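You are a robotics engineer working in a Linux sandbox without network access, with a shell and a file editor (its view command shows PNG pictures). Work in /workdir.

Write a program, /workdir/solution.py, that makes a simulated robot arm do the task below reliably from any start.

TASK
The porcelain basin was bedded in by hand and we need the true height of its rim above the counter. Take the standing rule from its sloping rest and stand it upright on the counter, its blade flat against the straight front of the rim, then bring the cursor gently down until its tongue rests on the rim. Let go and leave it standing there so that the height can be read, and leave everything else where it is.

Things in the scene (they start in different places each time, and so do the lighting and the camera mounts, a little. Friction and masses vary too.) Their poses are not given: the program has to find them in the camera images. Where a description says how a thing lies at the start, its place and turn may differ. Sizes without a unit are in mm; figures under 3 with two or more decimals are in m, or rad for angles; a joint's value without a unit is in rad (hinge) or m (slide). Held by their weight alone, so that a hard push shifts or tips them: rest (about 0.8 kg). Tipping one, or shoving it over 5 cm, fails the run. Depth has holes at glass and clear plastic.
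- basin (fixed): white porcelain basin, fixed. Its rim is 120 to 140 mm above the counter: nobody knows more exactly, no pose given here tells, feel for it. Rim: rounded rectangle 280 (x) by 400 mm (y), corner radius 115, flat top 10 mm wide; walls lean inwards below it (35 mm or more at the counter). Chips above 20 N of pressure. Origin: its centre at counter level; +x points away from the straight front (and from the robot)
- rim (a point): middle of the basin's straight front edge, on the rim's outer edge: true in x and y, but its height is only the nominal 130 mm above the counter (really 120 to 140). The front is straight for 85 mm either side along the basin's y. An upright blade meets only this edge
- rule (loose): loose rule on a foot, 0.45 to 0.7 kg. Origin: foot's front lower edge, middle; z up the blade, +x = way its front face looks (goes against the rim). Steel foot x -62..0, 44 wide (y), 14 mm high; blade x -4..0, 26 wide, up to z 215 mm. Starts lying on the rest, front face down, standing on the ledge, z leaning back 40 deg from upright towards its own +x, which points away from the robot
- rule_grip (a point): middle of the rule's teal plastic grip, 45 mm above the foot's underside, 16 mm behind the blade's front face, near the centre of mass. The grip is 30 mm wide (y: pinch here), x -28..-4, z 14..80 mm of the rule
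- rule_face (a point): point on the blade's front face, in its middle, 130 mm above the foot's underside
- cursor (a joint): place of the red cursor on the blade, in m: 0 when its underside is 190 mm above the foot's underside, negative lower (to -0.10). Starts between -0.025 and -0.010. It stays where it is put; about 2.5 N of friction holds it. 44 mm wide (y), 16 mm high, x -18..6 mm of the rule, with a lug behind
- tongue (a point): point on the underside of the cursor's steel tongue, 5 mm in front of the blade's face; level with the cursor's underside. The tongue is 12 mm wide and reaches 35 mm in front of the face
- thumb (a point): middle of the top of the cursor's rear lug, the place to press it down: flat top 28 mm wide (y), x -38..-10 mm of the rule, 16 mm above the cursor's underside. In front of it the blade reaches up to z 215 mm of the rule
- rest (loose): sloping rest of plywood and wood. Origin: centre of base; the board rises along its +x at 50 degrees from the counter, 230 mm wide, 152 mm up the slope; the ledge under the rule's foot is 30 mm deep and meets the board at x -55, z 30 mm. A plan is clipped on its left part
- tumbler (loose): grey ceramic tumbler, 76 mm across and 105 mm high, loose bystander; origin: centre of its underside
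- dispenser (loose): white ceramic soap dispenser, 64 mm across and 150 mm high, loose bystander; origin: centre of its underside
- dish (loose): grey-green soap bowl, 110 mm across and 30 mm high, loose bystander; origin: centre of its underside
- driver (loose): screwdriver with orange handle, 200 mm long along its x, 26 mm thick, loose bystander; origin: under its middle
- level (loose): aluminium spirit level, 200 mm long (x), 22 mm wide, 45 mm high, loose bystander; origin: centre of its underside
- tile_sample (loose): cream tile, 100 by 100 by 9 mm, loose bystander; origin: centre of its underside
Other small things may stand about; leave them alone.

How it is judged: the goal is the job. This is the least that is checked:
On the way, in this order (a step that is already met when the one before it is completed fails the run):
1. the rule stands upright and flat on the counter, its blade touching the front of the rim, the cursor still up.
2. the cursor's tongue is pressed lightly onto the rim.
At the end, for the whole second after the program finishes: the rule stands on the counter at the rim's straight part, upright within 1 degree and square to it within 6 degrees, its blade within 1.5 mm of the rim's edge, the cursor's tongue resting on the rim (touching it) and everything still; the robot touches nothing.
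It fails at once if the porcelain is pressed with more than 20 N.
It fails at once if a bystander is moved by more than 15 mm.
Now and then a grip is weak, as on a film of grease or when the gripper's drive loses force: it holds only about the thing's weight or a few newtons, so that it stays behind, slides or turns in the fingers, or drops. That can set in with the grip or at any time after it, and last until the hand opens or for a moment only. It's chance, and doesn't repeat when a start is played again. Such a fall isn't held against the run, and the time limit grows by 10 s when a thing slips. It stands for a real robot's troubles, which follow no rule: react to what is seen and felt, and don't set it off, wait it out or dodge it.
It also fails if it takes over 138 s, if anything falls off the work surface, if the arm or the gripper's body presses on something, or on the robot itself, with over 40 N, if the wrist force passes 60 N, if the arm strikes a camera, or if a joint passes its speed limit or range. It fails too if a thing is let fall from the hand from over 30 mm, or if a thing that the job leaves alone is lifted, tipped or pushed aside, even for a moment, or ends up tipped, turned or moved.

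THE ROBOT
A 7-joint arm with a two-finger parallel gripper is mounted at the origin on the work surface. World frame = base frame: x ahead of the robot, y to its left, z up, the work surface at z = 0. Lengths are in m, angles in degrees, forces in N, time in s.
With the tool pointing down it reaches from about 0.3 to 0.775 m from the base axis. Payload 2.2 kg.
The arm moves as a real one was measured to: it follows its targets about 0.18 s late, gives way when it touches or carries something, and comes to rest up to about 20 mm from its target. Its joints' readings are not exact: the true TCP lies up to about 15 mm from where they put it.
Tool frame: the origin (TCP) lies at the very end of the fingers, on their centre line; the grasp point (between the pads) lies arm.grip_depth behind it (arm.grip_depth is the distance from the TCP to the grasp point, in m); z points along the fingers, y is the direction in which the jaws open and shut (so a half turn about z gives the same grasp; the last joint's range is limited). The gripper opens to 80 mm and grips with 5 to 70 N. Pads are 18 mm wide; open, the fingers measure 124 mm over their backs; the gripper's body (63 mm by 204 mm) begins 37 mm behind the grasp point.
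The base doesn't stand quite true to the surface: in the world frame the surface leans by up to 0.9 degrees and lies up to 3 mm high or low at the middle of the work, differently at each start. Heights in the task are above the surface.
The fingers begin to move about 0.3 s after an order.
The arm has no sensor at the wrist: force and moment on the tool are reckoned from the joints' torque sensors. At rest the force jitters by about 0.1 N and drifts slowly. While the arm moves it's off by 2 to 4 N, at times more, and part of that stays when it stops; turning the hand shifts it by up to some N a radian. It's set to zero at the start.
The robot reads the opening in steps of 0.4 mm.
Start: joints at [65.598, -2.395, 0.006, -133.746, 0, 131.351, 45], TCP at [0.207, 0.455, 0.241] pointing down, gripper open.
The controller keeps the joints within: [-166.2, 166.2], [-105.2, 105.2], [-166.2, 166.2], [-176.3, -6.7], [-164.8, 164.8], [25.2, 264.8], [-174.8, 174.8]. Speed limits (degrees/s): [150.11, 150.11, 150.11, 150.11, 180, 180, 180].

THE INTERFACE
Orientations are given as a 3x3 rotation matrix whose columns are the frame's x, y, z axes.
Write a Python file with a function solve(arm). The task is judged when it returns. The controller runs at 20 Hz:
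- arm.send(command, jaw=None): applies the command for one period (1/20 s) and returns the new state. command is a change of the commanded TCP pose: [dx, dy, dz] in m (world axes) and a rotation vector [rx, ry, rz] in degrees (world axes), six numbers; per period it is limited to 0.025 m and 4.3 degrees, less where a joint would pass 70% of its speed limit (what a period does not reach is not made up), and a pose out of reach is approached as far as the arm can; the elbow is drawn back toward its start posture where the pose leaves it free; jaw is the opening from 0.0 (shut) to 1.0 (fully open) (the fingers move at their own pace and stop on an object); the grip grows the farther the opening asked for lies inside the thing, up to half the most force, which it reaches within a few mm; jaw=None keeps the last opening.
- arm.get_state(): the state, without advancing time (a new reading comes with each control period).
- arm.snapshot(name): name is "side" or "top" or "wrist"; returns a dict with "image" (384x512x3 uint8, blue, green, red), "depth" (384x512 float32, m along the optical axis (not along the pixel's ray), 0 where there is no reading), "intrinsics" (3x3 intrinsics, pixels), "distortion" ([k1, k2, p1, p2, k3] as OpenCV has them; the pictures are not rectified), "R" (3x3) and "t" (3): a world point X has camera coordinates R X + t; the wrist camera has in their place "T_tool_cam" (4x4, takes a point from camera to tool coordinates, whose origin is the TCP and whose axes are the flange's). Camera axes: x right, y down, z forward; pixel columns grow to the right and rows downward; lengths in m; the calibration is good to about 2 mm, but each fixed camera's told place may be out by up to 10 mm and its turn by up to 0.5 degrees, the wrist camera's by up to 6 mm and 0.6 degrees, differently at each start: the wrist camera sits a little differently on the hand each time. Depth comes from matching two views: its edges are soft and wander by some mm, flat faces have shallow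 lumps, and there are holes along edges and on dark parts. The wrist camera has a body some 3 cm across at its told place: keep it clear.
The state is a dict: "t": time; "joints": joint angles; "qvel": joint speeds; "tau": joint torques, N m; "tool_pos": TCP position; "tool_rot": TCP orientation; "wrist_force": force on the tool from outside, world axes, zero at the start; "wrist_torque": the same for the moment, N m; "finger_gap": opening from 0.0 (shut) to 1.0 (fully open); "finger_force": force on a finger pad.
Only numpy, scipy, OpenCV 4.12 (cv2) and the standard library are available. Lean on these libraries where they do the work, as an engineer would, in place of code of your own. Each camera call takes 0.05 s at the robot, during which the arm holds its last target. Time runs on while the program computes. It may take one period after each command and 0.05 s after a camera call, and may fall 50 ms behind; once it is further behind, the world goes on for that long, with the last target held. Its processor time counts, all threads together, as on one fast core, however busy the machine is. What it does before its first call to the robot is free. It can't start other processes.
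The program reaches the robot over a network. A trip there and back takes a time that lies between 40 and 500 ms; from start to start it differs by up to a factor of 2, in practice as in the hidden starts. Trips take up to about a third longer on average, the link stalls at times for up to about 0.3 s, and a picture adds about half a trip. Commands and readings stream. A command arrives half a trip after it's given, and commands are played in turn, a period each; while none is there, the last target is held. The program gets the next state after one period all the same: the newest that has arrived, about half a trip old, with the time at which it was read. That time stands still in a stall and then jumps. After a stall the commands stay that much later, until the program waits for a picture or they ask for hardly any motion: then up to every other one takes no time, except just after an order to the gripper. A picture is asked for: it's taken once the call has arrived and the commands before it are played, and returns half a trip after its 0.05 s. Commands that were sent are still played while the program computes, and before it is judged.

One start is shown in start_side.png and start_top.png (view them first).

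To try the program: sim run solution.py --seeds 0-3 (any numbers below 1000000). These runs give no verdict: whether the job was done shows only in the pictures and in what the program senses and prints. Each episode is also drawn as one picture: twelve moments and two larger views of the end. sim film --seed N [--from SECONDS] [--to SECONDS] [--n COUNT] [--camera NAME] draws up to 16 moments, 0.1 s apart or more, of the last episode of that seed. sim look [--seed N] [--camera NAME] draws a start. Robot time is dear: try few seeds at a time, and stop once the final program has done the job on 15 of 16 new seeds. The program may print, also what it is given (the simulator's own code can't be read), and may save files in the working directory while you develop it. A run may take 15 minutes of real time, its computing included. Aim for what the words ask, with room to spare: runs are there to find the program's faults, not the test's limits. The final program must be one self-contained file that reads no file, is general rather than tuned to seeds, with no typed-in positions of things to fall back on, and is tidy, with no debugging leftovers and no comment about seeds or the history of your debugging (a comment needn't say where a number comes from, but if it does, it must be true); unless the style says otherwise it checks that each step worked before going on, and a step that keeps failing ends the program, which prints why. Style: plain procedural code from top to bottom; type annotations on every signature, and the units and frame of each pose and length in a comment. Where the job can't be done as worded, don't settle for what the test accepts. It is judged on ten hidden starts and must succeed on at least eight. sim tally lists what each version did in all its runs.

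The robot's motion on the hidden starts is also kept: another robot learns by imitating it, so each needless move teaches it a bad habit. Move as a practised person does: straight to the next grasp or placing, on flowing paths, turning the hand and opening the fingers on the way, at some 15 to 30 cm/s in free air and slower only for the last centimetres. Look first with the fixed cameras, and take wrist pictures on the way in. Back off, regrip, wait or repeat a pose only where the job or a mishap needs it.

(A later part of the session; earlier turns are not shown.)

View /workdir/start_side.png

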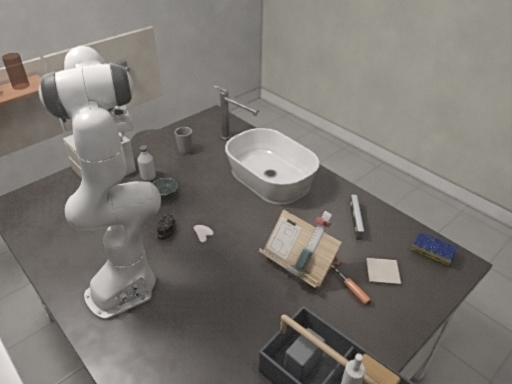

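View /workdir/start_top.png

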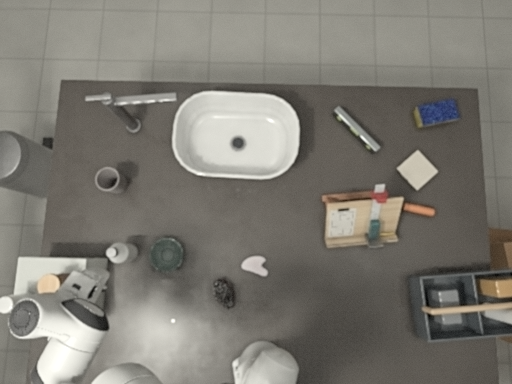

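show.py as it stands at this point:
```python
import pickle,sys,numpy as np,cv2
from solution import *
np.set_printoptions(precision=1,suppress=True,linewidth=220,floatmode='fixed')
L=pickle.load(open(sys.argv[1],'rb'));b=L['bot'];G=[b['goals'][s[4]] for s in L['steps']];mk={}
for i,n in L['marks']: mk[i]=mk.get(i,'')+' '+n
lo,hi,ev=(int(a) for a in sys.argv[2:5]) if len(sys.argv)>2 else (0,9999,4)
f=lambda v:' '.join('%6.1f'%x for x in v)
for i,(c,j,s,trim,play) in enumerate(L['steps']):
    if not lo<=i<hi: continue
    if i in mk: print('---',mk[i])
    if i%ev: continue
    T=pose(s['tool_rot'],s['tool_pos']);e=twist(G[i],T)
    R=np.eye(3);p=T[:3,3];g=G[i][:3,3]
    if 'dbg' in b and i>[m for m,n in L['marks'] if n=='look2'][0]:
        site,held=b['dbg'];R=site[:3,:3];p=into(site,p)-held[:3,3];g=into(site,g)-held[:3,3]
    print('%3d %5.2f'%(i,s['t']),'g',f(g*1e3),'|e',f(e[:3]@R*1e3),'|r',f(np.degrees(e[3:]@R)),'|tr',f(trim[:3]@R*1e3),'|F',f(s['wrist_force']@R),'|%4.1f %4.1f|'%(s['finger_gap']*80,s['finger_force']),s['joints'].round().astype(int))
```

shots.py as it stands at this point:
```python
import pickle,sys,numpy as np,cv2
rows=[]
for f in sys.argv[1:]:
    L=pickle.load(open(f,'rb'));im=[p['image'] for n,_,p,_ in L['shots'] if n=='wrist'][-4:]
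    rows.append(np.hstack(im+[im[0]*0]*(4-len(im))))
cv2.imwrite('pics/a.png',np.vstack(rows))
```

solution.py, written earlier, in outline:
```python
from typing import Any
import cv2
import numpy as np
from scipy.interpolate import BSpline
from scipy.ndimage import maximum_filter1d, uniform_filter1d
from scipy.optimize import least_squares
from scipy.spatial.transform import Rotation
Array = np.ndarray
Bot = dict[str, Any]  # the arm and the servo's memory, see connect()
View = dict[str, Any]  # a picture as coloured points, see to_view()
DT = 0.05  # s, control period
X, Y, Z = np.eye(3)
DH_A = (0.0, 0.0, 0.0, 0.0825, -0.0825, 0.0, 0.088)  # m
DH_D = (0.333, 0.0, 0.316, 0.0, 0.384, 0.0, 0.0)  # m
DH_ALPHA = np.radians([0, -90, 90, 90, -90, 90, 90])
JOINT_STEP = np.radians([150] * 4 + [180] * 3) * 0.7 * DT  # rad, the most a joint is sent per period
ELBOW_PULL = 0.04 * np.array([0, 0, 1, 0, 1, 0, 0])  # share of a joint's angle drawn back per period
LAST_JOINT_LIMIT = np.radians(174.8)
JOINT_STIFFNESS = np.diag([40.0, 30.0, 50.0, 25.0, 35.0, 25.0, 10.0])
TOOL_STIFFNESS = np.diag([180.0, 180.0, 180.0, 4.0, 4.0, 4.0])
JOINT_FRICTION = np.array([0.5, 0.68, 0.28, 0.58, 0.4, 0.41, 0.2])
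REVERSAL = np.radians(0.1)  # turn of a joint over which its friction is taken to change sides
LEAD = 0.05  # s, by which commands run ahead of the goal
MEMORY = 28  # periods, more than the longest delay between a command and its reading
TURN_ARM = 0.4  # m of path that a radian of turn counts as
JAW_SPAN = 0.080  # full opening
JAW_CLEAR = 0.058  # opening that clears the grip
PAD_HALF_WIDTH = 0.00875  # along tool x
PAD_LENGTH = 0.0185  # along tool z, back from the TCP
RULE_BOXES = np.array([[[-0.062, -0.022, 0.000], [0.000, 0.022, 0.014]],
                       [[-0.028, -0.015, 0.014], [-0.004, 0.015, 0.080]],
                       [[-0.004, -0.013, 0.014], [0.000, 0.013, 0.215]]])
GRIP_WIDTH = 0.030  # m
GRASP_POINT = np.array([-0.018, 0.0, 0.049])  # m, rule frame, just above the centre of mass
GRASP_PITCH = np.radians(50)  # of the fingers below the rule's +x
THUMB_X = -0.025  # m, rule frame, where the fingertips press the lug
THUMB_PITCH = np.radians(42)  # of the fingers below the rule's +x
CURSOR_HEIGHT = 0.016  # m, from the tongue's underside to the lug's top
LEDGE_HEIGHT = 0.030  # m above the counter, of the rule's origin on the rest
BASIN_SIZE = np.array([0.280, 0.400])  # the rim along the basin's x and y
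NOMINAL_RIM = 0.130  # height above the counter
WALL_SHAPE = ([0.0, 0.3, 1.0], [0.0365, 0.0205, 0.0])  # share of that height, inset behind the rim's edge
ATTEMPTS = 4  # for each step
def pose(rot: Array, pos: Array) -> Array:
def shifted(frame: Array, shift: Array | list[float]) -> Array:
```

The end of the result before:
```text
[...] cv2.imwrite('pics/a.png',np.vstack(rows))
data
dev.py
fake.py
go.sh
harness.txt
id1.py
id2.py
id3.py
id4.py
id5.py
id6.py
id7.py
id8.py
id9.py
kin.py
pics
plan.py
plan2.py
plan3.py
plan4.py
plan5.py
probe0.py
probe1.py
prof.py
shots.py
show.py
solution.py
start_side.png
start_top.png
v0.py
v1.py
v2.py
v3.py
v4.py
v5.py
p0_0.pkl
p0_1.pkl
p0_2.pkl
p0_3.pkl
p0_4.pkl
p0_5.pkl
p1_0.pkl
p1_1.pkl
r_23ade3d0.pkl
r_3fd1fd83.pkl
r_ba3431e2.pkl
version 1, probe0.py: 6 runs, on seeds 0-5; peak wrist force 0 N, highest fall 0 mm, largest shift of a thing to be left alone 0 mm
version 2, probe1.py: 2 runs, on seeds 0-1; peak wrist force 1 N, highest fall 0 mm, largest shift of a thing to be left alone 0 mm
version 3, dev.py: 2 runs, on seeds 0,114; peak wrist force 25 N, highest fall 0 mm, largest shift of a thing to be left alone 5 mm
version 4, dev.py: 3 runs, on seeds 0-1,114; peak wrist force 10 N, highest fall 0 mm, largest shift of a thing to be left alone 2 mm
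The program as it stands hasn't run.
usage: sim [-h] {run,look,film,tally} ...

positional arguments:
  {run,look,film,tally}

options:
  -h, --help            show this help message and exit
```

```bash
cd /workdir && sed -n 312,378p solution.py; cat fake.py
```

View /workdir/start_top.png

View /workdir/start_side.png

```bash
cd /workdir && python3 show.py data/r_3fd1fd83.pkl 120 260 2; ls pics
```

```text
                               shot["intrinsics"], shot["distortion"])[:, 0]
    points = np.c_[rays, np.ones(len(rays))] * depth[rows, cols, None]
    return {"points": out_of(camera, points), "pixels": (rows, cols),
            "hsv": cv2.cvtColor(shot["image"], cv2.COLOR_BGR2HSV)[rows, cols]}


def is_red(view: View) -> Array:
    """Mask of the points that have the cursor's colour."""
    hue, saturation, _ = view["hsv"].T
    return ((hue < 6) | (hue > 168)) & (saturation > 70)


def is_teal(view: View) -> Array:
    """Mask of the points that have the grip's colour."""
    hue, saturation, _ = view["hsv"].T
    return (hue > 70) & (hue < 105) & (saturation > 45)


def blobs(view: View, mask: Array) -> list[Array]:
    """The masked points (m), in groups that hang together in the picture, largest first."""
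    image = np.zeros(np.max(view["pixels"], axis=1) + 1, np.uint8)
    image[view["pixels"]] = mask
    labels = cv2.connectedComponents(cv2.dilate(image, np.ones((3, 3), np.uint8)))[1]
    labels, points = labels[view["pixels"]][mask], view["points"][mask]
    sizes = np.bincount(labels)
    return [points[labels == label] for label in np.argsort(-sizes) if sizes[label] >= 8]


def fit_counter(points: Array) -> Array:
    """Pose of the counter under the base, from points (m, world) of which most low ones show it."""
    low = points[np.abs(points[:, 2]) < 0.035]
    if len(low) < 500:
        raise RuntimeError("the counter is not in view")
    a, b, c = fit_plane(thinned(low, 3000), (0.02, 0.008, 0.005, 0.003, 0.003))
    return upright(X, np.array([-a, -b, 1.0]), c * Z)


def look_from_top(bot: Bot) -> View:
    """The top camera's view, levelled so that the counter lies at z = 0 of the world."""
    shot = bot["arm"].snapshot("top")
    view = to_view(shot, np.linalg.inv(pose(shot["R"], shot["t"])), 1)
    view["points"] = into(fit_counter(view["points"]), view["points"])
    return view


def find_site(top: View) -> Array:
    """Rough pose of the site, from the outline of the basin's upper wall."""
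    heights = top["points"][:, 2]
    for blob in blobs(top, (heights > 0.08) & (heights < 0.15)):
        centre, size, angle = cv2.minAreaRect(blob[:, :2].astype(np.float32))
        if np.abs(np.sort(size) - BASIN_SIZE).max() < 0.03:
            yaw = np.radians(angle + (90 if size[0] > size[1] else 0))
            forward = np.array([np.cos(yaw), np.sin(yaw), 0.0])
            forward *= np.sign(forward[:2] @ centre)
            return upright(forward, Z, np.r_[centre, 0.0] - forward * BASIN_SIZE[0] / 2)
    raise RuntimeError("the top camera does not show the basin")


def find_rule_on_rest(top: View) -> Array | None:
    """Rough pose of the rule from its red cursor and the board below that, or None."""
    points = top["points"]
    for blob in blobs(top, is_red(top) & (points[:, 2] > 0.14) & (points[:, 2] < 0.22)):
        cursor = np.median(blob, axis=0)
        board = points[within(points - [*cursor[:2], 0], (-0.12, -0.12, 0.055), (0.12, 0.12, 0.135))]
        if len(board) < 300:
            continue
        a, b, c = fit_plane(board, (1.0, 0.03, 0.015, 0.008, 0.006))
import numpy as np,sys
import solution as so
from solution import *
from kin import fk,Q0
from plan3 import scenes,GR,rot,VL,LIM
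so.mark=lambda n:0
from multiprocessing import Pool
KQ=np.array([40,30,50,25,35,25,10.])
def err(E,p,R): return np.r_[p-E[:3,3],Rotation.from_matrix(R@E[:3,:3].T).as_rotvec()]
def plant(q,qt,dq,f,b,ext,dt=.05):
    E,J=fk(q);KX=np.array([182]*3+[4.]*3);Kc=J.T@(KX[:,None]*J);K=np.diag(KQ)+Kc
    A=((np.diag(KQ*.13)+Kc*.07)/dt+K*.5).tolist();Et=fk(qt)[0]
    r=(KQ*(qt-q)+J.T@(KX*err(E,Et[:3,3],Et[:3,:3]))+b+J[:3].T@ext/2.5).tolist();d=dq.tolist()
    for it in range(12):
        for j in range(7):
            a=A[j];x=r[j]-sum(u*v for u,v in zip(a,d))+a[j]*d[j];d[j]=(x-max(-f[j],min(f[j],x)))/a[j]
    return q+np.array(d),np.array(d)
class Arm:
    def __init__(s,seed,w):
        r=np.random.default_rng(seed);s.q=s.qt=Q0.copy();s.dq=np.zeros(7);s.f=np.array([.8,.8,.38,.67,.65,.49,.3])*r.uniform(.8,1.2,7);s.b=r.uniform(-.5,.5,7)*[0,1,0,1,0,.4,0];s.d=r.integers(5,13);s.w=w;s.ext=np.zeros(3);s.H=[s.q];s.clip=0;s.t=0
    def get_state(s,d=0):
        q=s.H[max(0,len(s.H)-1-d)];E=fk(q)[0];return dict(tool_pos=E[:3,3],tool_rot=E[:3,:3],joints=np.degrees(q),t=s.t)
    def tick(s): s.q,s.dq=plant(s.q,s.qt,s.dq,s.f,s.b,s.ext);s.H.append(s.q);s.t+=.05
    def send(s,c,jaw):
        q=s.qt;E,J=fk(q);p=E[:3,3]+c[:3];R=Rotation.from_rotvec(c[3:],degrees=True).as_matrix()@E[:3,:3];q1=q.copy()
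        for it in range(3):
            E,J=fk(q1);e=err(E,p,R);Jp=J.T@np.linalg.inv(J@J.T+1e-4*np.eye(6));d=Jp@e
            if it==0: d+=(np.eye(7)-Jp@J)@(s.w*(Q0-q))
            if q1[6]+d[6]<LIM: d7=LIM-q1[6];K=J[:,:6];d=np.r_[K.T@np.linalg.solve(K@K.T+1e-4*np.eye(6),e-J[:,6]*d7),d7]
            q1=q1+d
        d=q1-q;m=np.max(abs(d)/VL);s.clip=max(s.clip,m);s.qt=q+d/max(1,m);s.tick();return s.get_state(s.d)
def run(a):
    i,s,par=a
    for k,v in par.items(): setattr(so,k,v)
    arm=Arm(i,s['w']);bot=connect(arm);out={};rng=np.random.default_rng(i)
    def look():
        hold(bot,.1)
        for _ in range(arm.d+2): arm.tick()
        bot['states']+=[arm.get_state()];arm.H+=[arm.q]*20;start_from_here(bot,True)
    def E(n,F):
        e=twist(bot['goals'][-1],fk(arm.q)[0]);out[n]=np.r_[e[:3]@F[:3,:3]*1e3,np.degrees(e[3:]@F[:3,:3])]
    arm.grip_depth=.0088;so.holding=lambda b:True;reach_over(bot,s['rule']);hold(bot,.1);E('above',s['rule']);look();c0=arm.clip;arm.clip=0
    g=shifted(s['rule']@GR,rng.uniform(-.012,.012,3));move(bot,[shifted(g,.04*Z),g],.13,.5);hold(bot,.2);E('grasp',s['rule']);hold(bot,.5);hold(bot,.8,touching=True);E('grasp+1',s['rule']);c1=arm.clip;arm.clip=0
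    site=s['site'];arm.ext=-5.5*Z;n0=len(arm.H);carry(bot,s['rule'],site);hold(bot,.1);E('ahead',site);Q=np.degrees(arm.H[n0:]);out['q']=np.r_[abs(Q[-1,[0,2,4]]),Q[:,3].min(),len(Q)/20,0];look()
    site=twisted(site,np.r_[rng.uniform(-.01,.01,3),rng.uniform(-.025,.025,3)])
    move(bot,[site@shifted(GR,np.array([-.011,0,.035])),site@shifted(GR,np.array([-.008,0,.008]))],.1,.5,.01);E('hover',site)
    for _ in range(16): step(bot,shifted(bot['goals'][-1],-Z*.0005))
    E('land',site);c2=arm.clip;arm.clip=0;arm.ext=0*Z;start_from_here(bot,False);hold(bot,.6,touching=True);E('release',site)
    ready=site@hand_on(np.array([-0.05,0,0.215]),THUMB_PITCH,PAD_HALF_WIDTH*X)
    move(bot,[site@shifted(GR,np.array([-.065,0,.04])),shifted(ready,-.03*site[:3,0]-.05*Z),ready],.2);hold(bot,.1);E('ready',site);look()
    th=lambda x,z: site@hand_on(np.array([x,0,z]),THUMB_PITCH,PAD_HALF_WIDTH*X)
    move(bot,[th(-.025,.225),th(-.025,.196)],.07,.4,.025);E('t0',site)
    for k in range(40):
        step(bot,shifted(bot['goals'][-1],-Z*.00125));arm.ext=2.5*Z*(k>5)
        if k in(6,20,39): E('t%d'%k,site)
    out['clip']=np.array([c0,c1,c2,arm.clip,bot['lag']-arm.d,arm.t]);return out
if __name__=='__main__':
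  S=scenes(48);np.set_printoptions(precision=1,floatmode='fixed')
  with Pool(4) as p:
    for par in eval(sys.argv[1]):
        R=p.map(run,[(i,s,par) for i,s in enumerate(S)]);print(par)
        for k in R[0]: A=np.array([r[k] for r in R]);print('%8s'%k,'mean',A.mean(0),'sd',A.std(0),'max',abs(A).max(0))
```

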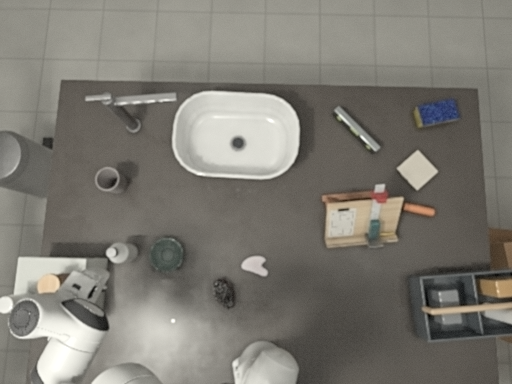

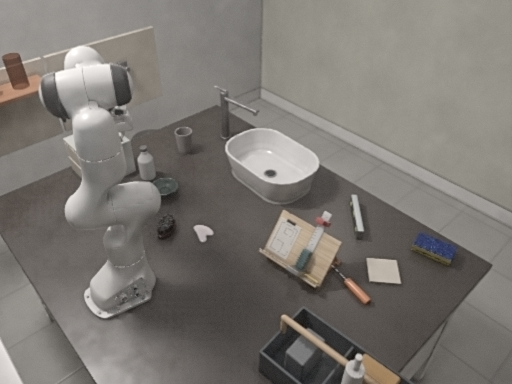

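```text
120  7.39 g  433.1 -342.2   82.8 |e  -10.1    4.2   41.4 |r    1.0    0.4   -9.5 |tr    1.5   -4.8    8.0 |F   -1.9    2.9   -0.6 |58.0  0.0| [ -21   17  -17 -130    9  147 -171]
122  7.48 g  433.4 -342.3   78.4 |e   -8.9    3.8   42.5 |r    0.7    0.3   -7.8 |tr    1.3   -4.8    7.7 |F   -1.8    3.1    0.1 |58.0  0.0| [ -24   17  -14 -130    7  147 -172]
124  7.58 g  433.4 -342.4   77.1 |e   -7.7    3.2   39.9 |r    0.5    0.3   -6.1 |tr    1.2   -4.8    7.6 |F   -2.6    1.8    0.3 |58.0  0.0| [ -27   17  -11 -130    5  148 -172]
126  7.63 g  433.4 -342.4   77.1 |e   -7.0    2.7   37.2 |r    0.3    0.3   -5.1 |tr    1.1   -4.8    7.5 |F   -2.7    2.9   -0.4 |58.0  0.0| [ -29   18   -9 -130    4  149 -172]
128  7.69 g  433.4 -342.4   77.1 |e   -6.4    2.2   34.1 |r    0.2    0.2   -4.2 |tr    1.2   -4.8    7.4 |F   -3.3    2.5   -0.3 |58.0  0.0| [ -32   18   -7 -130    3  149 -173]
130  7.89 g  433.4 -342.4   77.1 |e   -4.6    0.3   21.3 |r   -0.1    0.1   -1.7 |tr    1.4   -4.8    7.2 |F   -2.8    2.1   -0.9 |58.0  0.0| [ -37   20   -2 -129    0  151 -173]
132  8.00 g  433.4 -342.4   77.1 |e   -4.0   -0.2   13.1 |r   -0.0    0.0   -1.2 |tr    1.5   -4.8    7.1 |F   -2.5    2.8   -0.1 |58.0  0.0| [ -38   21   -1 -129   -1  152 -173]
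134  8.08 g  433.4 -342.4   77.1 |e   -3.5   -0.0    7.4 |r    0.0    0.0   -1.2 |tr    1.7   -4.8    7.2 |F   -1.7    2.9   -0.5 |58.0  0.0| [ -38   22    0 -129   -1  153 -173]
136  8.17 g  433.4 -342.4   77.1 |e   -2.9    0.3    3.6 |r    0.1    0.1   -1.1 |tr    1.9   -4.7    7.4 |F   -3.0    2.7   -0.4 |58.0  0.0| [ -38   22    0 -129   -1  153 -173]
138  8.31 g  433.4 -342.4   77.1 |e   -2.0    0.2    2.1 |r    0.2    0.1   -1.1 |tr    2.3   -4.8    7.4 |F   -2.5    3.7   -1.7 |58.0  0.0| [ -38   23    0 -128   -1  153 -173]
140  8.40 g  433.4 -342.4   77.1 |e   -1.2    0.0    2.6 |r    0.2    0.0   -1.1 |tr    2.3   -4.8    7.4 |F   -3.3    3.3   -0.6 |58.0  0.0| [ -38   23    0 -128   -1  153 -173]
142  8.50 g  433.4 -342.4   77.1 |e   -0.7   -0.1    2.9 |r    0.2   -0.1   -1.1 |tr    2.3   -4.8    7.4 |F   -3.2    2.7   -1.4 |58.0  0.0| [ -39   23    0 -128   -1  153 -173]
144  8.58 g  433.4 -342.4   77.1 |e   -0.6   -0.1    3.0 |r    0.3   -0.1   -1.1 |tr    2.3   -4.8    7.4 |F   -3.3    2.4   -1.2 |58.0  0.0| [ -39   23    0 -128   -1  153 -173]
146  8.68 g  433.4 -342.4   77.1 |e   -0.6   -0.1    3.0 |r    0.3   -0.2   -1.1 |tr    2.3   -4.8    7.4 |F   -3.2    2.2   -1.0 |58.0  0.0| [ -39   23    1 -128   -1  153 -173]
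148  8.78 g  433.4 -342.4   77.1 |e   -0.5   -0.1    3.1 |r    0.3   -0.2   -1.0 |tr    2.3   -4.8    7.4 |F   -2.5    2.8   -1.2 |58.0  0.0| [ -39   23    1 -128   -1  153 -173]
150  8.90 g  433.4 -342.4   77.1 |e   -0.2    0.0    3.1 |r    0.3   -0.2   -0.8 |tr    2.3   -4.8    7.4 |F   -2.0    2.6   -1.0 |58.0  0.0| [ -39   23    1 -128   -1  153 -173]
152  8.98 g  433.4 -342.4   77.1 |e   -0.1    0.1    3.2 |r    0.3   -0.2   -0.7 |tr    2.3   -4.8    7.4 |F   -1.9    2.4   -1.2 |58.0  0.0| [ -39   23    1 -128   -1  153 -173]
154  9.07 g  433.4 -342.4   77.1 |e   -0.0    0.2    3.2 |r    0.3   -0.2   -0.7 |tr    2.3   -4.8    7.4 |F   -1.9    2.2   -1.2 |56.9  0.0| [ -39   23    1 -128   -1  153 -173]
156  9.20 g  433.4 -342.4   77.1 |e   -0.0    0.2    3.2 |r    0.3   -0.2   -0.7 |tr    2.3   -4.8    7.4 |F   -2.2    2.6   -1.1 |46.3  0.0| [ -39   23    1 -128   -1  153 -173]
158  9.31 g  433.4 -342.4   77.1 |e    0.3    0.6    3.2 |r    0.3   -0.2   -0.7 |tr    2.3   -4.8    7.4 |F   -2.7    4.8    2.1 |35.8  1.3| [ -39   23    1 -128   -1  153 -173]
---  carry
160  9.41 g  433.4 -342.4   77.2 |e    1.3    1.8    3.2 |r    0.3   -0.2   -0.5 |tr    2.3   -4.8    7.4 |F   -1.4    3.8   -0.7 |29.8 34.9| [ -39   23    1 -128   -1  153 -173]
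162  9.48 g  433.4 -342.4   79.0 |e    1.3    1.8    1.3 |r    0.3   -0.2   -0.5 |tr    2.1   -5.1    6.6 |F   -1.5    3.8   -0.6 |29.8 34.9| [ -39   23    1 -128   -1  153 -173]
164  9.58 g  433.4 -342.2   85.6 |e    1.3    1.5   -5.2 |r    0.3   -0.2   -0.5 |tr    1.8   -5.4    6.1 |F   -1.5    2.9   -0.8 |29.8 18.6| [ -39   23    1 -128   -1  153 -173]
166  9.68 g  433.4 -341.2   98.7 |e    1.3    0.3  -18.2 |r    0.3   -0.2   -0.5 |tr    1.6   -5.7    5.6 |F   -1.4    3.0   -0.9 |29.8 13.5| [ -39   23    1 -128   -1  153 -173]
168  9.73 g  433.3 -337.5  117.9 |e    1.4   -3.3  -37.4 |r    0.3   -0.2   -0.5 |tr    1.5   -5.8    5.3 |F   -1.5    3.1   -0.8 |29.8 13.4| [ -39   23    1 -128   -1  153 -173]
170  9.79 g  433.2 -328.7  140.5 |e    1.5  -12.1  -60.0 |r    0.3   -0.2   -0.5 |tr    1.4   -5.9    5.0 |F   -1.4    3.1   -0.8 |29.8 13.4| [ -39   23    1 -128   -1  153 -173]
172 10.00 g  433.2 -312.9  161.2 |e    1.4  -27.9  -80.7 |r    0.2   -0.1   -0.4 |tr    1.3   -6.0    4.8 |F   -2.0    4.4   -0.5 |29.8 13.4| [ -39   23    1 -128   -1  153 -173]
174 10.07 g  433.5 -291.5  176.0 |e    1.2  -49.3  -95.5 |r    0.1    0.2   -0.3 |tr    1.3   -6.1    4.7 |F   -2.3    4.7   -0.1 |29.8 13.4| [ -39   23    1 -128   -1  153 -173]
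176 10.17 g  434.0 -266.9  184.4 |e    0.8  -74.0 -103.5 |r    0.0    0.5   -0.2 |tr    1.2   -6.1    5.2 |F   -2.6    3.7   -2.0 |29.8 13.4| [ -39   23    1 -128   -2  153 -173]
178 10.28 g  435.0 -241.1  187.7 |e    0.1  -99.8 -100.5 |r    0.0    0.9   -0.3 |tr    1.2   -6.1    5.4 |F   -2.7    2.1   -3.7 |29.8 13.4| [ -40   22    1 -128   -2  152 -173]
180 10.40 g  436.4 -215.3  187.1 |e   -0.6 -124.9  -81.0 |r    0.0    1.6   -0.3 |tr    1.2   -6.2    5.4 |F   -2.8    2.3   -3.8 |29.4 13.4| [ -40   20    2 -128   -2  150 -173]
182 10.49 g  437.2 -202.4  185.8 |e    0.5 -134.3  -56.6 |r   -0.0    2.0   -0.0 |tr    1.1   -6.2    5.4 |F   -3.8    0.3   -0.5 |15.4  0.0| [ -40   17    2 -128   -2  147 -173]
184 10.59 g  437.2 -202.4  185.8 |e    3.1 -123.4  -29.2 |r   -0.1    1.8    0.1 |tr    1.1   -6.1    5.4 |F   -2.8    1.2   -1.4 | 2.3  0.0| [ -39   13    3 -129   -2  144 -172]
186 10.67 g  437.2 -202.4  185.8 |e    4.8 -109.0  -11.9 |r   -0.3    1.6    0.2 |tr    1.1   -6.1    5.4 |F   -2.8    0.4    1.5 | 0.4  0.0| [ -39   10    4 -130   -2  142 -171]
188 10.77 g  437.2 -202.4  185.8 |e    6.9  -83.7    3.5 |r   -0.5    1.3    0.3 |tr    1.0   -6.1    5.3 |F   -2.5    0.9    0.4 | 0.4  0.0| [ -38    6    5 -133   -2  141 -168]
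190 10.89 g  437.2 -202.4  185.8 |e    7.3  -47.1   10.2 |r   -0.5    1.2    0.6 |tr    1.0   -6.0    5.3 |F   -1.5    3.3    0.2 | 0.4  0.0| [ -36    3    6 -136   -1  141 -165]
192 11.00 g  437.2 -202.4  185.8 |e    6.7  -19.4    9.4 |r   -0.4    1.0    0.8 |tr    0.9   -6.0    5.2 |F   -1.6    2.0   -0.4 | 0.4  0.0| [ -34    1    8 -139   -1  142 -163]
194 11.10 g  437.2 -202.4  185.8 |e    6.2    0.4    5.9 |r   -0.5    0.6    1.0 |tr    0.9   -6.1    5.2 |F   -2.2    4.0   -1.3 | 0.4  0.0| [ -33    0    8 -141   -1  143 -162]
196 11.20 g  437.2 -202.4  185.8 |e    3.8    5.2    3.7 |r   -0.5    0.6    1.1 |tr    0.8   -6.1    5.1 |F   -1.8    3.8   -1.1 | 0.4  0.0| [ -32   -1    8 -142   -1  144 -161]
198 11.28 g  437.2 -202.4  185.8 |e    2.4    3.8    3.0 |r   -0.5    0.6    0.9 |tr    0.2   -6.8    4.6 |F   -2.1    4.0    0.4 | 0.4  0.0| [ -32   -1    8 -142   -1  144 -161]
200 11.38 g  437.2 -202.4  185.8 |e    1.5    1.5    3.0 |r   -0.5    0.5    0.6 |tr   -0.2   -7.7    4.0 |F   -2.0    2.5   -0.3 | 0.4  0.0| [ -32   -1    8 -142   -1  144 -161]
202 11.47 g  437.2 -202.4  185.8 |e    1.0   -0.1    3.1 |r   -0.6    0.5    0.4 |tr   -0.3   -7.8    3.7 |F   -2.3    1.5   -1.4 | 0.4  0.0| [ -32   -1    8 -142   -1  144 -161]
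204 11.53 g  437.2 -202.4  185.8 |e    0.8   -0.6    3.1 |r   -0.6    0.5    0.3 |tr   -0.2   -7.4    3.3 |F   -2.0    2.2   -1.0 | 0.4  0.0| [ -32   -1    8 -142   -1  144 -161]
206 11.62 g  437.2 -202.4  185.8 |e    0.5   -1.2    3.1 |r   -0.6    0.4    0.3 |tr   -0.1   -7.0    3.1 |F   -1.8    2.3   -0.6 | 0.4  0.0| [ -32   -1    8 -142   -1  144 -161]
208 11.77 g  437.2 -202.4  185.8 |e    0.0   -1.8    2.8 |r   -0.6    0.4    0.2 |tr   -0.0   -6.5    2.9 |F   -1.7    1.7    0.1 | 0.4  0.0| [ -32   -1    7 -142   -1  145 -161]
210 11.91 g  437.2 -202.4  185.8 |e   -0.8   -2.9    2.3 |r   -0.6    0.3   -0.0 |tr    0.1   -6.1    2.8 |F   -2.0    2.0    0.0 | 0.4  0.0| [ -32   -1    7 -142   -1  145 -161]
212 11.97 g  437.2 -202.4  185.8 |e   -1.4   -3.8    2.0 |r   -0.5    0.3   -0.2 |tr    0.4   -5.5    2.7 |F   -1.9    2.2   -0.4 | 0.4  0.0| [ -32   -1    7 -142   -1  145 -161]
214 12.06 g  437.2 -202.4  185.8 |e   -2.1   -4.8    1.7 |r   -0.5    0.3   -0.4 |tr    0.7   -4.9    2.7 |F   -2.4    3.4   -0.4 | 0.4  0.0| [ -32   -1    6 -142   -1  145 -161]
216 12.21 g  437.2 -202.4  185.8 |e   -2.6   -4.8    1.1 |r   -0.4    0.2   -0.4 |tr    1.0   -4.5    2.7 |F   -1.8    3.7   -0.7 | 0.4  0.0| [ -31   -1    6 -143    0  145 -161]
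218 12.28 g  437.2 -202.4  185.8 |e   -2.5   -4.3    1.0 |r   -0.4    0.2   -0.3 |tr    1.2   -4.1    2.6 |F   -1.5    3.3    0.0 | 0.4  0.0| [ -31   -1    6 -143    0  145 -162]
220 12.37 g  437.2 -202.4  185.8 |e   -2.3   -3.5    0.8 |r   -0.3    0.2   -0.2 |tr    1.5   -3.9    2.6 |F   -2.3    2.7    0.0 | 0.4  0.0| [ -31   -1    6 -143    0  145 -162]
a.png
b.png
film_10_114.png
film_12_0.png
film_12_1.png
film_13_114.png
film_8_0.png
film_8_1.png
film_9_0.png
```

```bash
cd /workdir && python3 shots.py data/r_23ade3d0.pkl data/r_ba3431e2.pkl; python3 - <<'E'
import pickle,numpy as np
np.set_printoptions(precision=3,suppress=True)
L=pickle.load(open('data/r_23ade3d0.pkl','rb'));print(L['marks'])
for n,i,p,s in L['shots'][:2]: print(n,p['intrinsics'],p.get('T_tool_cam'), -p['R'].T@p['t'] if 'R' in p else '')
L=pickle.load(open('data/r_ba3431e2.pkl','rb'));print(L['marks'])
E
```

View /workdir/pics/a.png

```text
[(82, 'look1'), (150, 'carry'), (212, 'look2'), (239, 'land'), (280, 'push'), (303, 'release'), (314, 'back'), (346, 'look4'), (370, 'slide'), (454, 'off'), (475, 'look5')]
top [[381.085   0.    262.023]
 [  0.    381.085 191.989]
 [  0.      0.      1.   ]] None [ 0.331 -0.02   1.261]
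wrist [[313.702   0.    253.417]
 [  0.    313.702 190.255]
 [  0.      0.      1.   ]] [[ 0.    -0.951 -0.308  0.066]
 [ 1.     0.     0.     0.016]
 [-0.    -0.308  0.951 -0.093]
 [ 0.     0.     0.     1.   ]] 
[(81, 'look1'), (140, 'carry'), (205, 'look2'), (235, 'land'), (277, 'push'), (302, 'release'), (313, 'back'), (345, 'look4'), (368, 'slide'), (466, 'off'), (488, 'look5')]
```

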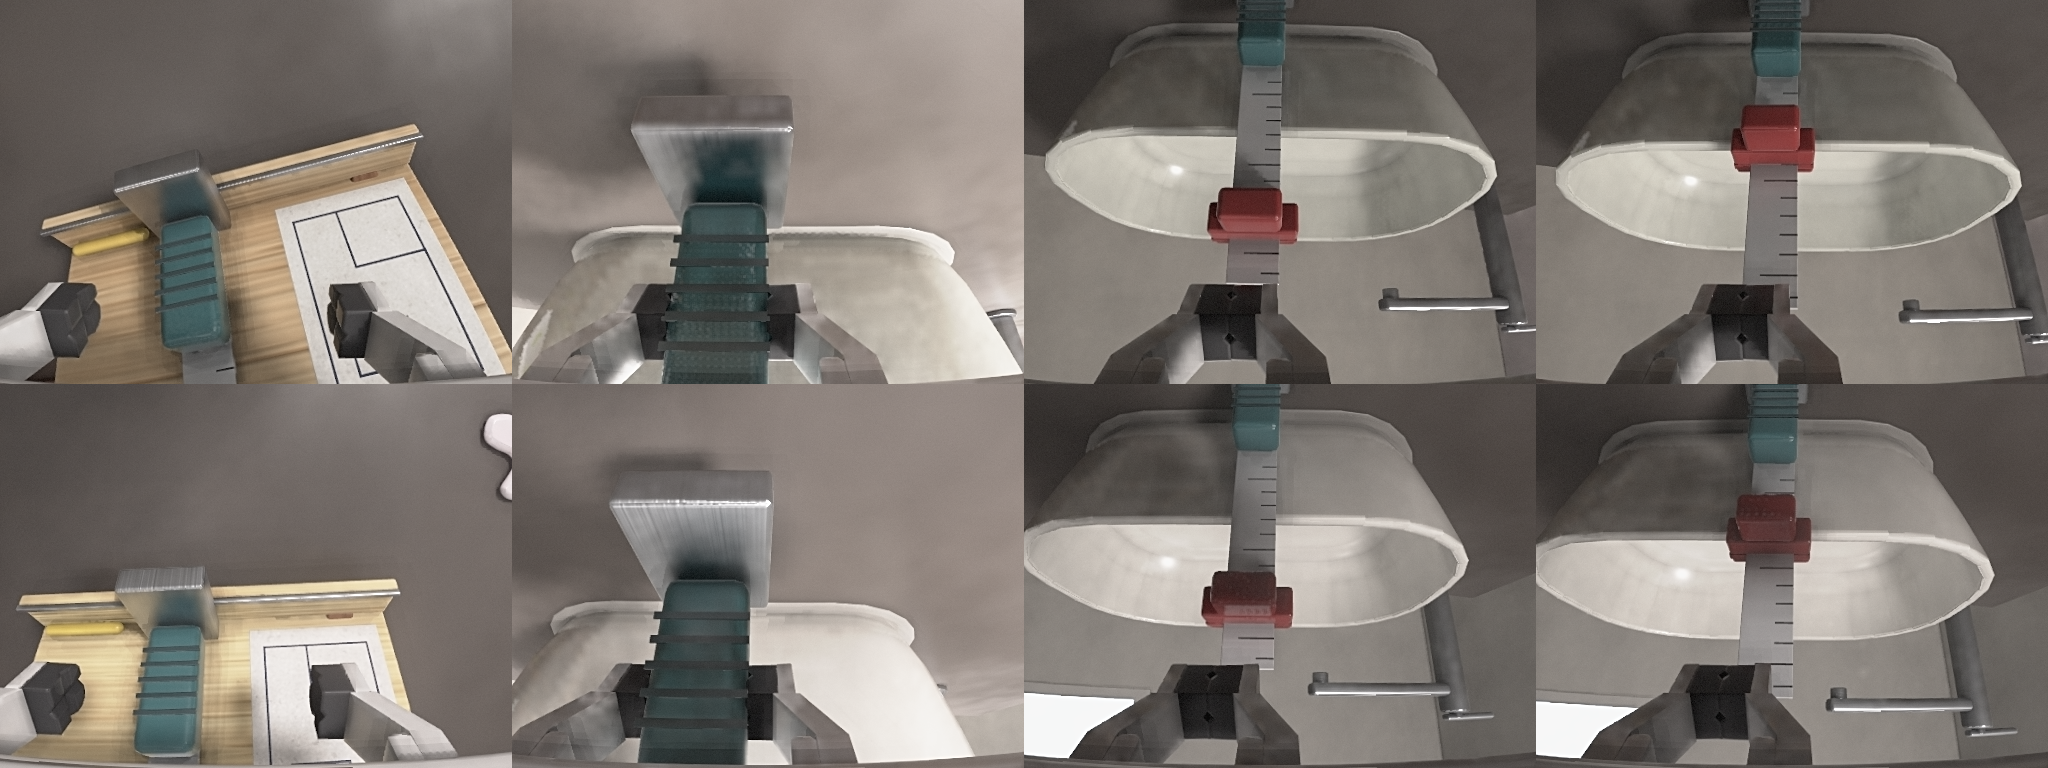

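```bash
cd /workdir && cat > v6.py <<'E'
import pickle,sys,numpy as np
import solution as so
from solution import *
np.set_printoptions(precision=2,suppress=True,linewidth=200)
def wview(L,k):
    n,i,shot,st=L['shots'][k];view=to_view(shot,shot['T_tool_cam'],2);p=view['points']-L['bot']['mount'];g=st['finger_gap']*.08
    m=np.c_[p[:,0],np.abs(p[:,1])-g/2,p[:,2]]
    hand=within(m,(-0.013,-0.002,-0.06),(0.013,0.03,0.003))|within(p,(-0.034,-0.11,-0.2),(0.034,0.11,-0.043))
    T=pose(st['tool_rot'],st['tool_pos'])
    return {'points':out_of(T,p[~hand]),'hsv':view['hsv'][~hand]},T
if __name__=='__main__':
  for f in sys.argv[1:]:
    L=pickle.load(open(f,'rb'));s0,held=L['bot']['dbg']
    for k in (-2,-1):
        v,T=wview(L,k);P=into(s0,v['points'])
        near=v['points'][(np.abs(P[:,1])<.3)&(P[:,0]<.25)]
        c=fit_counter(near);c2=fit_counter(v['points'])
        site=upright(s0[:3,0],c[:3,2],out_of(c,into(c,s0[:3,3])*[1,1,0]))
        rule=fit_rule(v,site,False);rim=rim_height(v,site,rule);site=fit_wall(v,site,rule,rim,rim-.05)
        P=into(site,v['points']);top=P[(abs(P[:,2]-rim)<.003)&(np.linalg.norm(P[:,:2]-[.14,0],axis=1)<.22)&(abs(P[:,1])>.03)]
        print(f,k,'counter vs look2',np.degrees(twist(s0,site)[3:]@s0[:3,:3]),into(s0,site[:3,3])*1e3,'all',np.degrees(c2[:3,2]@site[:3,:3])[:2],'rule rot',np.degrees(twist(site,rule)[3:]@site[:3,:3]),'pos',into(site,rule[:3,3])*1e3,'face',into(site,out_of(rule,rim*Z))[0]*1e3,'rim',rim*1e3)
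        B=into(site,v['points']);B=B[within(B,(-.008,-.010,.09),(.002,.010,.21))&~is_red(v)]
        print('    blade x by z',[round(float(np.median(B[abs(B[:,2]-z)<.005,0]))*1e3,2) if (abs(B[:,2]-z)<.005).any() else None for z in np.arange(.095,.21,.01)])
        W=wall_points(v,site,rule)
        print('    wall x by z',[round(float(np.median(W[abs(W[:,2]-z)<.001,0]))*1e3,2) if (abs(W[:,2]-z)<.001).any() else None for z in rim+np.arange(-.02,.002,.002)])
E
python3 v6.py data/r_23ade3d0.pkl data/r_ba3431e2.pkl; python3 show.py data/r_23ade3d0.pkl 212 330 2
```

```text
data/r_23ade3d0.pkl -2 counter vs look2 [ 0.04  0.43 -0.22] [-0.81  0.   -2.24] all [ 1.35 -0.02] rule rot [-0.23 -0.05  0.56] pos [ 1.01 -0.47 -0.6 ] face 0.8938304386384949 rim 123.93548087253586
    blade x by z [-3.12, -3.28, -3.11, -3.09, -3.13, -3.09, -3.05, -3.33, None, None, -3.12, -3.3]
    wall x by z [4.84, 4.38, 3.96, 3.36, 2.97, 2.62, 2.02, 1.74, 1.32, 1.23, 2.78]
data/r_23ade3d0.pkl -1 counter vs look2 [ 0.06  0.49 -0.21] [-2.   0.  -3.1] all [ 1.28 -0.02] rule rot [0.07 0.   0.35] pos [ 0.94  1.07 -0.51] face 0.9440968023661243 rim 124.02337671932588
    blade x by z [-3.25, None, None, None, -3.08, -3.02, -2.97, -3.02, -3.07, -3.01, -3.08, -3.14]
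    wall x by z [4.69, 4.23, 3.92, 3.41, 2.91, 2.49, 2.01, 1.68, 1.37, 1.35, 2.83]
data/r_ba3431e2.pkl -2 counter vs look2 [-0.07  0.26 -0.15] [ 0.4  -0.   -1.46] all [ 0.63 -0.14] rule rot [-0.01 -0.09  0.44] pos [ 0.36  1.42 -0.5 ] face 0.17558440331769815 rim 125.83471329367029
    blade x by z [-3.81, -3.89, -3.8, -3.8, -3.72, -3.87, -3.83, -3.85, None, None, -3.92, -3.92]
    wall x by z [4.86, 4.32, 3.72, 3.32, 2.76, 2.27, 1.76, 1.35, 1.11, 0.95, 2.53]
data/r_ba3431e2.pkl -1 counter vs look2 [-0.08  0.39 -0.18] [-1.45 -0.   -2.84] all [ 0.52 -0.13] rule rot [-0.17 -0.    0.57] pos [ 0.51  0.45 -0.39] face 0.5068592208505637 rim 126.0183175358257
    blade x by z [-3.72, None, None, None, None, -3.46, -3.54, -3.54, -3.45, -3.48, -3.61, -3.45]
    wall x by z [4.53, 4.18, 3.76, 3.35, 2.81, 2.44, 1.96, 1.47, 1.2, 1.08, 2.66]
---  look2
212 12.07 g  550.3   51.4   98.5 |e  -35.2   -3.1  -13.5 |r   -1.5    9.9   -5.5 |tr    3.4   -5.7    6.8 |F   -4.9   -5.4   -7.7 |29.8 35.0| [  -2   21    3 -150  -12  201 -132]
214 12.16 g  -39.6    1.4   40.6 |e  -28.3    6.6  -11.8 |r    0.7    7.6   -4.4 |tr    2.1   -6.6    6.9 |F   -6.8   -3.2   -8.1 |29.8 35.0| [  -3   23    3 -149  -13  204 -133]
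216 13.08 g  -49.8   -0.4   33.0 |e   -0.2   -0.1    0.0 |r   -0.0    0.0   -0.0 |tr   12.5   -4.9   14.7 |F   -5.6   -5.4   -7.7 |29.8 35.0| [  -6   26    5 -147  -16  211 -136]
218 13.17 g  -48.3   -0.4   33.0 |e   -1.7   -0.1   -0.0 |r   -0.0    0.2   -0.0 |tr   12.5   -4.9   14.7 |F   -5.9   -5.2   -7.9 |29.8 35.0| [  -6   26    5 -147  -16  211 -136]
220 13.27 g  -44.7   -0.4   33.1 |e   -5.4   -0.2   -0.1 |r   -0.2    0.5   -0.2 |tr   12.5   -4.8   14.7 |F   -6.0   -5.5   -8.1 |29.8 35.0| [  -6   26    5 -147  -16  211 -136]
222 13.36 g  -38.9   -0.3   32.9 |e  -11.1   -0.3    0.1 |r   -0.3    1.0   -0.3 |tr   12.5   -4.8   14.7 |F   -6.1   -5.4   -7.9 |29.8 35.0| [  -6   26    5 -147  -16  211 -136]
224 13.48 g  -31.9   -0.2   31.9 |e  -18.1   -0.3    1.1 |r   -0.5    1.7   -0.5 |tr   12.5   -4.8   14.7 |F   -6.4   -5.1   -8.0 |29.8 35.0| [  -6   26    5 -147  -16  211 -136]
226 13.59 g  -24.8   -0.2   29.9 |e  -25.1   -0.3    3.2 |r   -0.7    2.3   -0.7 |tr   12.5   -4.8   14.6 |F   -6.2   -5.6   -8.1 |29.8 35.0| [  -6   26    5 -147  -16  211 -136]
228 13.69 g  -18.1   -0.1   26.3 |e  -30.9   -0.1    7.4 |r   -0.8    2.8   -0.9 |tr   12.5   -4.8   14.6 |F   -5.9   -5.1   -8.2 |29.8 35.0| [  -6   26    5 -147  -16  211 -136]
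230 13.77 g  -12.7   -0.0   20.6 |e  -35.5   -0.2   13.5 |r   -0.9    3.2   -1.0 |tr   12.4   -4.8   14.5 |F   -5.9   -5.0   -9.3 |29.8 35.0| [  -6   26    5 -146  -16  211 -136]
232 13.87 g   -9.6   -0.0   14.4 |e  -35.9   -0.2   20.4 |r   -0.8    3.2   -1.1 |tr   12.3   -4.9   14.3 |F   -7.6   -3.3   -7.6 |29.8 35.0| [  -7   27    6 -146  -16  211 -136]
234 13.93 g   -8.4   -0.0    9.7 |e  -34.4   -0.3   25.5 |r   -0.8    3.0   -1.1 |tr   12.5   -4.9   14.1 |F   -7.8   -5.2   -8.5 |29.8 35.0| [  -7   27    6 -146  -16  211 -136]
236 14.03 g   -8.1   -0.0    7.1 |e  -28.5   -0.5   28.3 |r   -0.6    2.6   -1.1 |tr   12.5   -4.9   14.0 |F   -6.6   -4.4   -8.8 |29.8 35.0| [  -8   28    7 -145  -16  211 -136]
238 14.18 g   -8.0    0.0    6.0 |e  -17.9   -0.7   27.6 |r   -0.2    1.9   -1.1 |tr   12.6   -4.9   13.8 |F   -6.3   -4.8   -7.4 |29.8 35.0| [  -8   29    8 -143  -16  211 -136]
---  land
240 14.26 g   -8.0   -0.0    5.1 |e  -11.9   -0.7   26.4 |r    0.0    1.4   -1.1 |tr   12.6   -4.9   13.7 |F   -6.4   -4.0   -8.0 |29.8 35.0| [  -8   30    8 -142  -16  211 -136]
242 14.36 g   -8.0   -0.0    4.2 |e   -5.6   -0.6   23.1 |r    0.1    0.9   -0.9 |tr   12.5   -4.8   13.6 |F   -5.6   -4.5   -7.6 |29.8 35.0| [  -8   31    8 -140  -16  211 -136]
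244 14.46 g   -8.0   -0.0    3.3 |e   -1.0   -0.5   17.7 |r    0.1    0.6   -0.5 |tr   12.4   -4.8   13.5 |F   -6.0   -5.1   -8.5 |29.8 35.0| [  -8   33    8 -139  -16  212 -136]
246 14.57 g   -8.0   -0.0    2.4 |e    1.6   -0.6   10.1 |r   -0.0    0.4   -0.0 |tr   12.3   -4.8   13.4 |F   -5.3   -4.7   -8.4 |29.8 35.0| [  -8   35    8 -138  -16  213 -137]
248 14.68 g   -8.0   -0.0    1.5 |e    2.5   -0.5    5.2 |r   -0.1    0.4    0.3 |tr   12.1   -4.7   13.4 |F   -5.0   -3.7   -9.6 |29.8 35.0| [  -8   36    8 -137  -16  213 -138]
250 14.79 g   -8.0   -0.0    0.6 |e    3.1   -0.4    2.5 |r   -0.2    0.3    0.5 |tr   11.9   -4.7   13.5 |F   -5.5   -5.1   -8.9 |29.8 35.0| [  -8   37    8 -137  -16  213 -138]
252 14.89 g   -8.0   -0.0   -0.3 |e    3.6   -0.5    2.5 |r   -0.2    0.3    0.6 |tr   11.4   -4.7   14.1 |F   -5.5   -5.4   -8.1 |29.8 35.0| [  -8   37    8 -137  -16  214 -138]
254 14.99 g   -8.0   -0.0   -1.2 |e    3.9   -0.7    3.3 |r   -0.3    0.2    0.6 |tr   11.4   -4.7   14.1 |F   -5.9   -4.8   -8.1 |29.8 35.0| [  -8   37    8 -137  -16  214 -138]
256 15.07 g   -8.0   -0.0   -2.1 |e    4.1   -0.6    4.1 |r   -0.4    0.2    0.7 |tr   11.4   -4.7   14.1 |F   -6.2   -5.0   -7.9 |29.8 35.0| [  -8   37    8 -136  -16  214 -139]
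258 15.15 g   -8.0   -0.0   -3.0 |e    4.0   -0.4    4.7 |r   -0.4    0.1    0.7 |tr   11.4   -4.7   14.1 |F   -7.2   -4.9   -7.9 |29.8 35.0| [  -8   37    8 -136  -16  214 -139]
260 15.27 g   -8.0   -0.0   -3.9 |e    3.8   -0.1    4.7 |r   -0.4    0.1    0.7 |tr   11.4   -4.7   14.1 |F   -6.4   -5.2   -7.9 |29.8 35.0| [  -8   37    8 -136  -16  214 -139]
262 15.38 g   -8.0   -0.0   -4.8 |e    3.5    0.2    4.6 |r   -0.4    0.1    0.7 |tr   11.4   -4.7   14.1 |F   -6.4   -5.7   -8.8 |29.8 35.0| [  -8   37    8 -136  -15  214 -139]
264 15.47 g   -8.0   -0.0   -5.7 |e    3.2    0.3    4.6 |r   -0.4    0.0    0.6 |tr   11.4   -4.7   14.1 |F   -7.0   -4.9   -8.5 |29.8 35.0| [  -8   38    9 -136  -15  214 -139]
266 15.59 g   -8.0   -0.0   -6.6 |e    3.0    0.6    4.5 |r   -0.4    0.0    0.6 |tr   11.4   -4.7   14.1 |F   -5.7   -5.7   -8.7 |29.8 35.0| [  -8   38    9 -136  -15  214 -140]
268 15.68 g   -8.0   -0.0   -7.5 |e    3.2    0.6    5.4 |r   -0.4   -0.1    0.6 |tr   11.4   -4.7   14.1 |F   -4.7   -5.0   -7.6 |29.8 35.0| [  -8   38    9 -136  -15  215 -140]
270 15.78 g   -8.0   -0.0   -8.4 |e    3.4    0.7    6.3 |r   -0.5   -0.1    0.6 |tr   11.4   -4.7   14.1 |F   -5.0   -4.7   -7.4 |29.8 35.0| [  -8   38    9 -136  -15  215 -140]
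272 15.89 g   -8.0   -0.0   -9.3 |e    3.7    0.7    7.2 |r   -0.5   -0.2    0.6 |tr   11.4   -4.7   14.1 |F   -6.1   -4.2   -6.6 |29.8 35.0| [  -8   38    9 -136  -15  215 -140]
274 15.97 g   -8.0   -0.0  -10.2 |e    3.9    0.8    8.1 |r   -0.5   -0.2    0.6 |tr   11.4   -4.7   14.1 |F   -5.8   -3.6   -6.3 |29.8 35.0| [  -8   38    9 -136  -15  215 -140]
276 16.07 g   -8.0   -0.0  -11.1 |e    4.0    0.8    9.0 |r   -0.5   -0.3    0.6 |tr   11.4   -4.7   14.1 |F   -6.1   -4.0   -5.6 |29.8 35.0| [  -8   38    9 -136  -14  215 -140]
278 16.17 g   -8.0   -0.0  -12.0 |e    4.2    0.8    9.9 |r   -0.5   -0.4    0.6 |tr   11.4   -4.7   14.1 |F   -6.4   -4.0   -5.4 |29.8 35.0| [  -8   38    9 -136  -14  215 -140]
---  push
280 16.28 g   -7.6   -0.0  -12.5 |e    4.1    0.8   10.3 |r   -0.5   -0.5    0.5 |tr   11.4   -4.7   14.1 |F   -7.0   -4.0   -4.3 |29.8 35.0| [  -9   38    9 -136  -14  215 -140]
282 16.38 g   -6.9   -0.0  -12.5 |e    3.6    0.8   10.3 |r   -0.5   -0.6    0.5 |tr   11.4   -4.7   14.1 |F   -7.6   -4.3   -3.7 |29.8 35.0| [  -9   38    9 -136  -14  215 -140]
284 16.48 g   -6.2   -0.0  -12.5 |e    3.1    0.8   10.3 |r   -0.6   -0.7    0.5 |tr   11.4   -4.7   14.1 |F   -6.7   -4.3   -3.6 |29.8 35.0| [  -9   38    9 -136  -14  215 -140]
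286 16.57 g   -5.5   -0.0  -12.5 |e    2.6    0.7   10.3 |r   -0.6   -0.8    0.5 |tr   11.4   -4.7   14.1 |F   -6.6   -4.5   -3.4 |29.8 35.0| [  -9   38    9 -136  -14  215 -141]
288 16.68 g   -4.8   -0.0  -12.5 |e    2.1    0.7   10.3 |r   -0.6   -0.9    0.5 |tr   11.4   -4.7   14.1 |F   -7.1   -4.2   -3.1 |29.8 35.0| [  -9   38    9 -136  -14  216 -141]
290 16.71 g   -4.1   -0.0  -12.5 |e    1.5    0.7   10.3 |r   -0.6   -0.9    0.5 |tr   11.4   -4.7   14.1 |F   -7.2   -3.7   -3.0 |29.8 35.0| [  -9   38    9 -136  -14  216 -141]
292 16.77 g   -3.4   -0.0  -12.5 |e    0.9    0.7   10.3 |r   -0.6   -1.0    0.5 |tr   11.4   -4.7   14.1 |F   -7.2   -4.2   -3.0 |29.8 35.0| [  -9   38    9 -136  -14  216 -141]
294 16.90 g   -2.7   -0.0  -12.5 |e    0.5    0.7   10.3 |r   -0.6   -1.0    0.5 |tr   11.4   -4.7   14.1 |F   -7.7   -4.8   -2.0 |29.8 35.0| [  -9   38    9 -136  -14  216 -141]
296 17.00 g   -2.0   -0.0  -12.5 |e   -0.1    0.6   10.3 |r   -0.6   -1.0    0.5 |tr   11.4   -4.7   14.1 |F   -8.3   -5.3   -2.2 |29.8 35.0| [  -9   38    9 -136  -14  216 -141]
298 17.16 g   -1.3   -0.0  -12.4 |e   -0.7    0.7   10.3 |r   -0.6   -1.0    0.4 |tr   11.4   -4.7   14.1 |F   -9.4   -4.9   -1.4 |29.8 35.0| [  -9   38    9 -136  -14  216 -141]
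300 17.25 g   -0.6   -0.0  -12.4 |e   -1.4    0.6   10.3 |r   -0.6   -1.0    0.3 |tr   11.4   -4.7   14.1 |F  -10.3   -4.8   -1.2 |29.8 35.0| [  -9   38    9 -136  -14  216 -141]
302 17.37 g    0.1   -0.0  -12.4 |e   -2.1    0.6   10.3 |r   -0.5   -1.0    0.3 |tr   11.4   -4.7   14.1 |F  -10.7   -5.3   -1.0 |29.8 35.0| [  -9   38   10 -136  -13  216 -141]
---  release
304 17.47 g    0.1   -0.0  -12.4 |e   -2.0    0.6   10.3 |r   -0.5   -1.0    0.3 |tr   11.4   -4.7   14.1 |F  -11.7   -6.0   -0.8 |29.8 35.0| [  -9   38   10 -136  -13  216 -141]
306 17.57 g    0.1   -0.0  -12.4 |e   -2.0    0.6   10.3 |r   -0.5   -1.0    0.2 |tr   11.4   -4.7   14.1 |F  -12.2   -5.8   -1.6 |29.8 35.0| [  -9   38   10 -136  -13  216 -141]
308 17.66 g   -1.9    0.6   -2.1 |e   -0.0    0.0   -0.0 |r    0.0    0.0   -0.0 |tr   11.4   -4.7   14.1 |F  -13.5   -5.9   -1.2 |29.8 35.0| [  -9   38   10 -136  -13  216 -141]
310 17.79 g   -1.9    0.6   -2.1 |e    0.0   -0.0   -0.0 |r    0.1    0.0   -0.1 |tr   11.4   -4.7   14.1 |F  -14.0   -4.9   -0.4 |29.8 35.0| [  -9   38   10 -136  -13  216 -141]
312 17.89 g   -1.9    0.6   -2.1 |e    0.1    0.0   -0.0 |r    0.1    0.1   -0.1 |tr   11.4   -4.7   14.1 |F  -14.3   -4.7   -0.3 |29.8 35.0| [  -9   38   10 -136  -13  215 -141]
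---  back
314 17.99 g   -2.0    0.6   -2.1 |e    0.1    0.0   -0.1 |r    0.1    0.1   -0.2 |tr   11.4   -4.7   14.1 |F  -14.1   -4.9    0.3 |29.8 35.0| [  -9   38   10 -136  -13  215 -141]
316 18.09 g   -3.2    0.6   -1.4 |e    1.4   -0.0   -0.8 |r    0.2    0.1   -0.2 |tr   11.4   -4.7   14.1 |F  -14.1   -4.9    0.6 |29.8 35.0| [  -9   38   10 -136  -13  215 -141]
318 18.19 g   -7.6    0.6    1.3 |e    5.8   -0.0   -3.5 |r    0.2    0.1   -0.2 |tr   11.4   -4.7   14.1 |F  -10.7   -5.2   -1.8 |29.8 12.2| [  -9   38   10 -136  -13  215 -141]
320 18.25 g  -15.9    0.6    7.2 |e   15.9    0.1   -8.5 |r    0.2   -0.0   -0.1 |tr   11.4   -4.7   14.1 |F   -6.4   -5.1   -4.3 |33.1  0.0| [  -9   38   10 -136  -13  215 -141]
322 18.35 g  -27.2    0.7   17.2 |e   32.2    0.6  -15.1 |r    0.2   -0.3   -0.0 |tr   11.2   -4.7   14.0 |F   -6.0   -5.0   -3.5 |41.8  0.0| [  -9   38   10 -135  -13  215 -141]
324 18.49 g  -38.9    0.8   31.5 |e   47.3    0.9  -27.1 |r    0.2   -0.1    0.1 |tr    9.9   -4.8   13.2 |F   -4.8   -4.8   -2.2 |55.4  0.0| [  -9   38   10 -135  -13  215 -141]
326 18.58 g  -48.2    1.0   48.5 |e   56.8    0.8  -44.0 |r    0.2    0.7    0.2 |tr    8.2   -5.0   12.1 |F   -5.2   -5.1   -2.2 |57.6  0.0| [  -9   38   10 -135  -13  215 -141]
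328 18.68 g  -54.0    1.1   66.7 |e   62.6    0.5  -62.1 |r    0.2    1.8    0.4 |tr    6.5   -5.2   11.0 |F   -5.8   -4.3   -2.4 |58.0  0.0| [  -9   38   11 -135  -13  215 -141]
```

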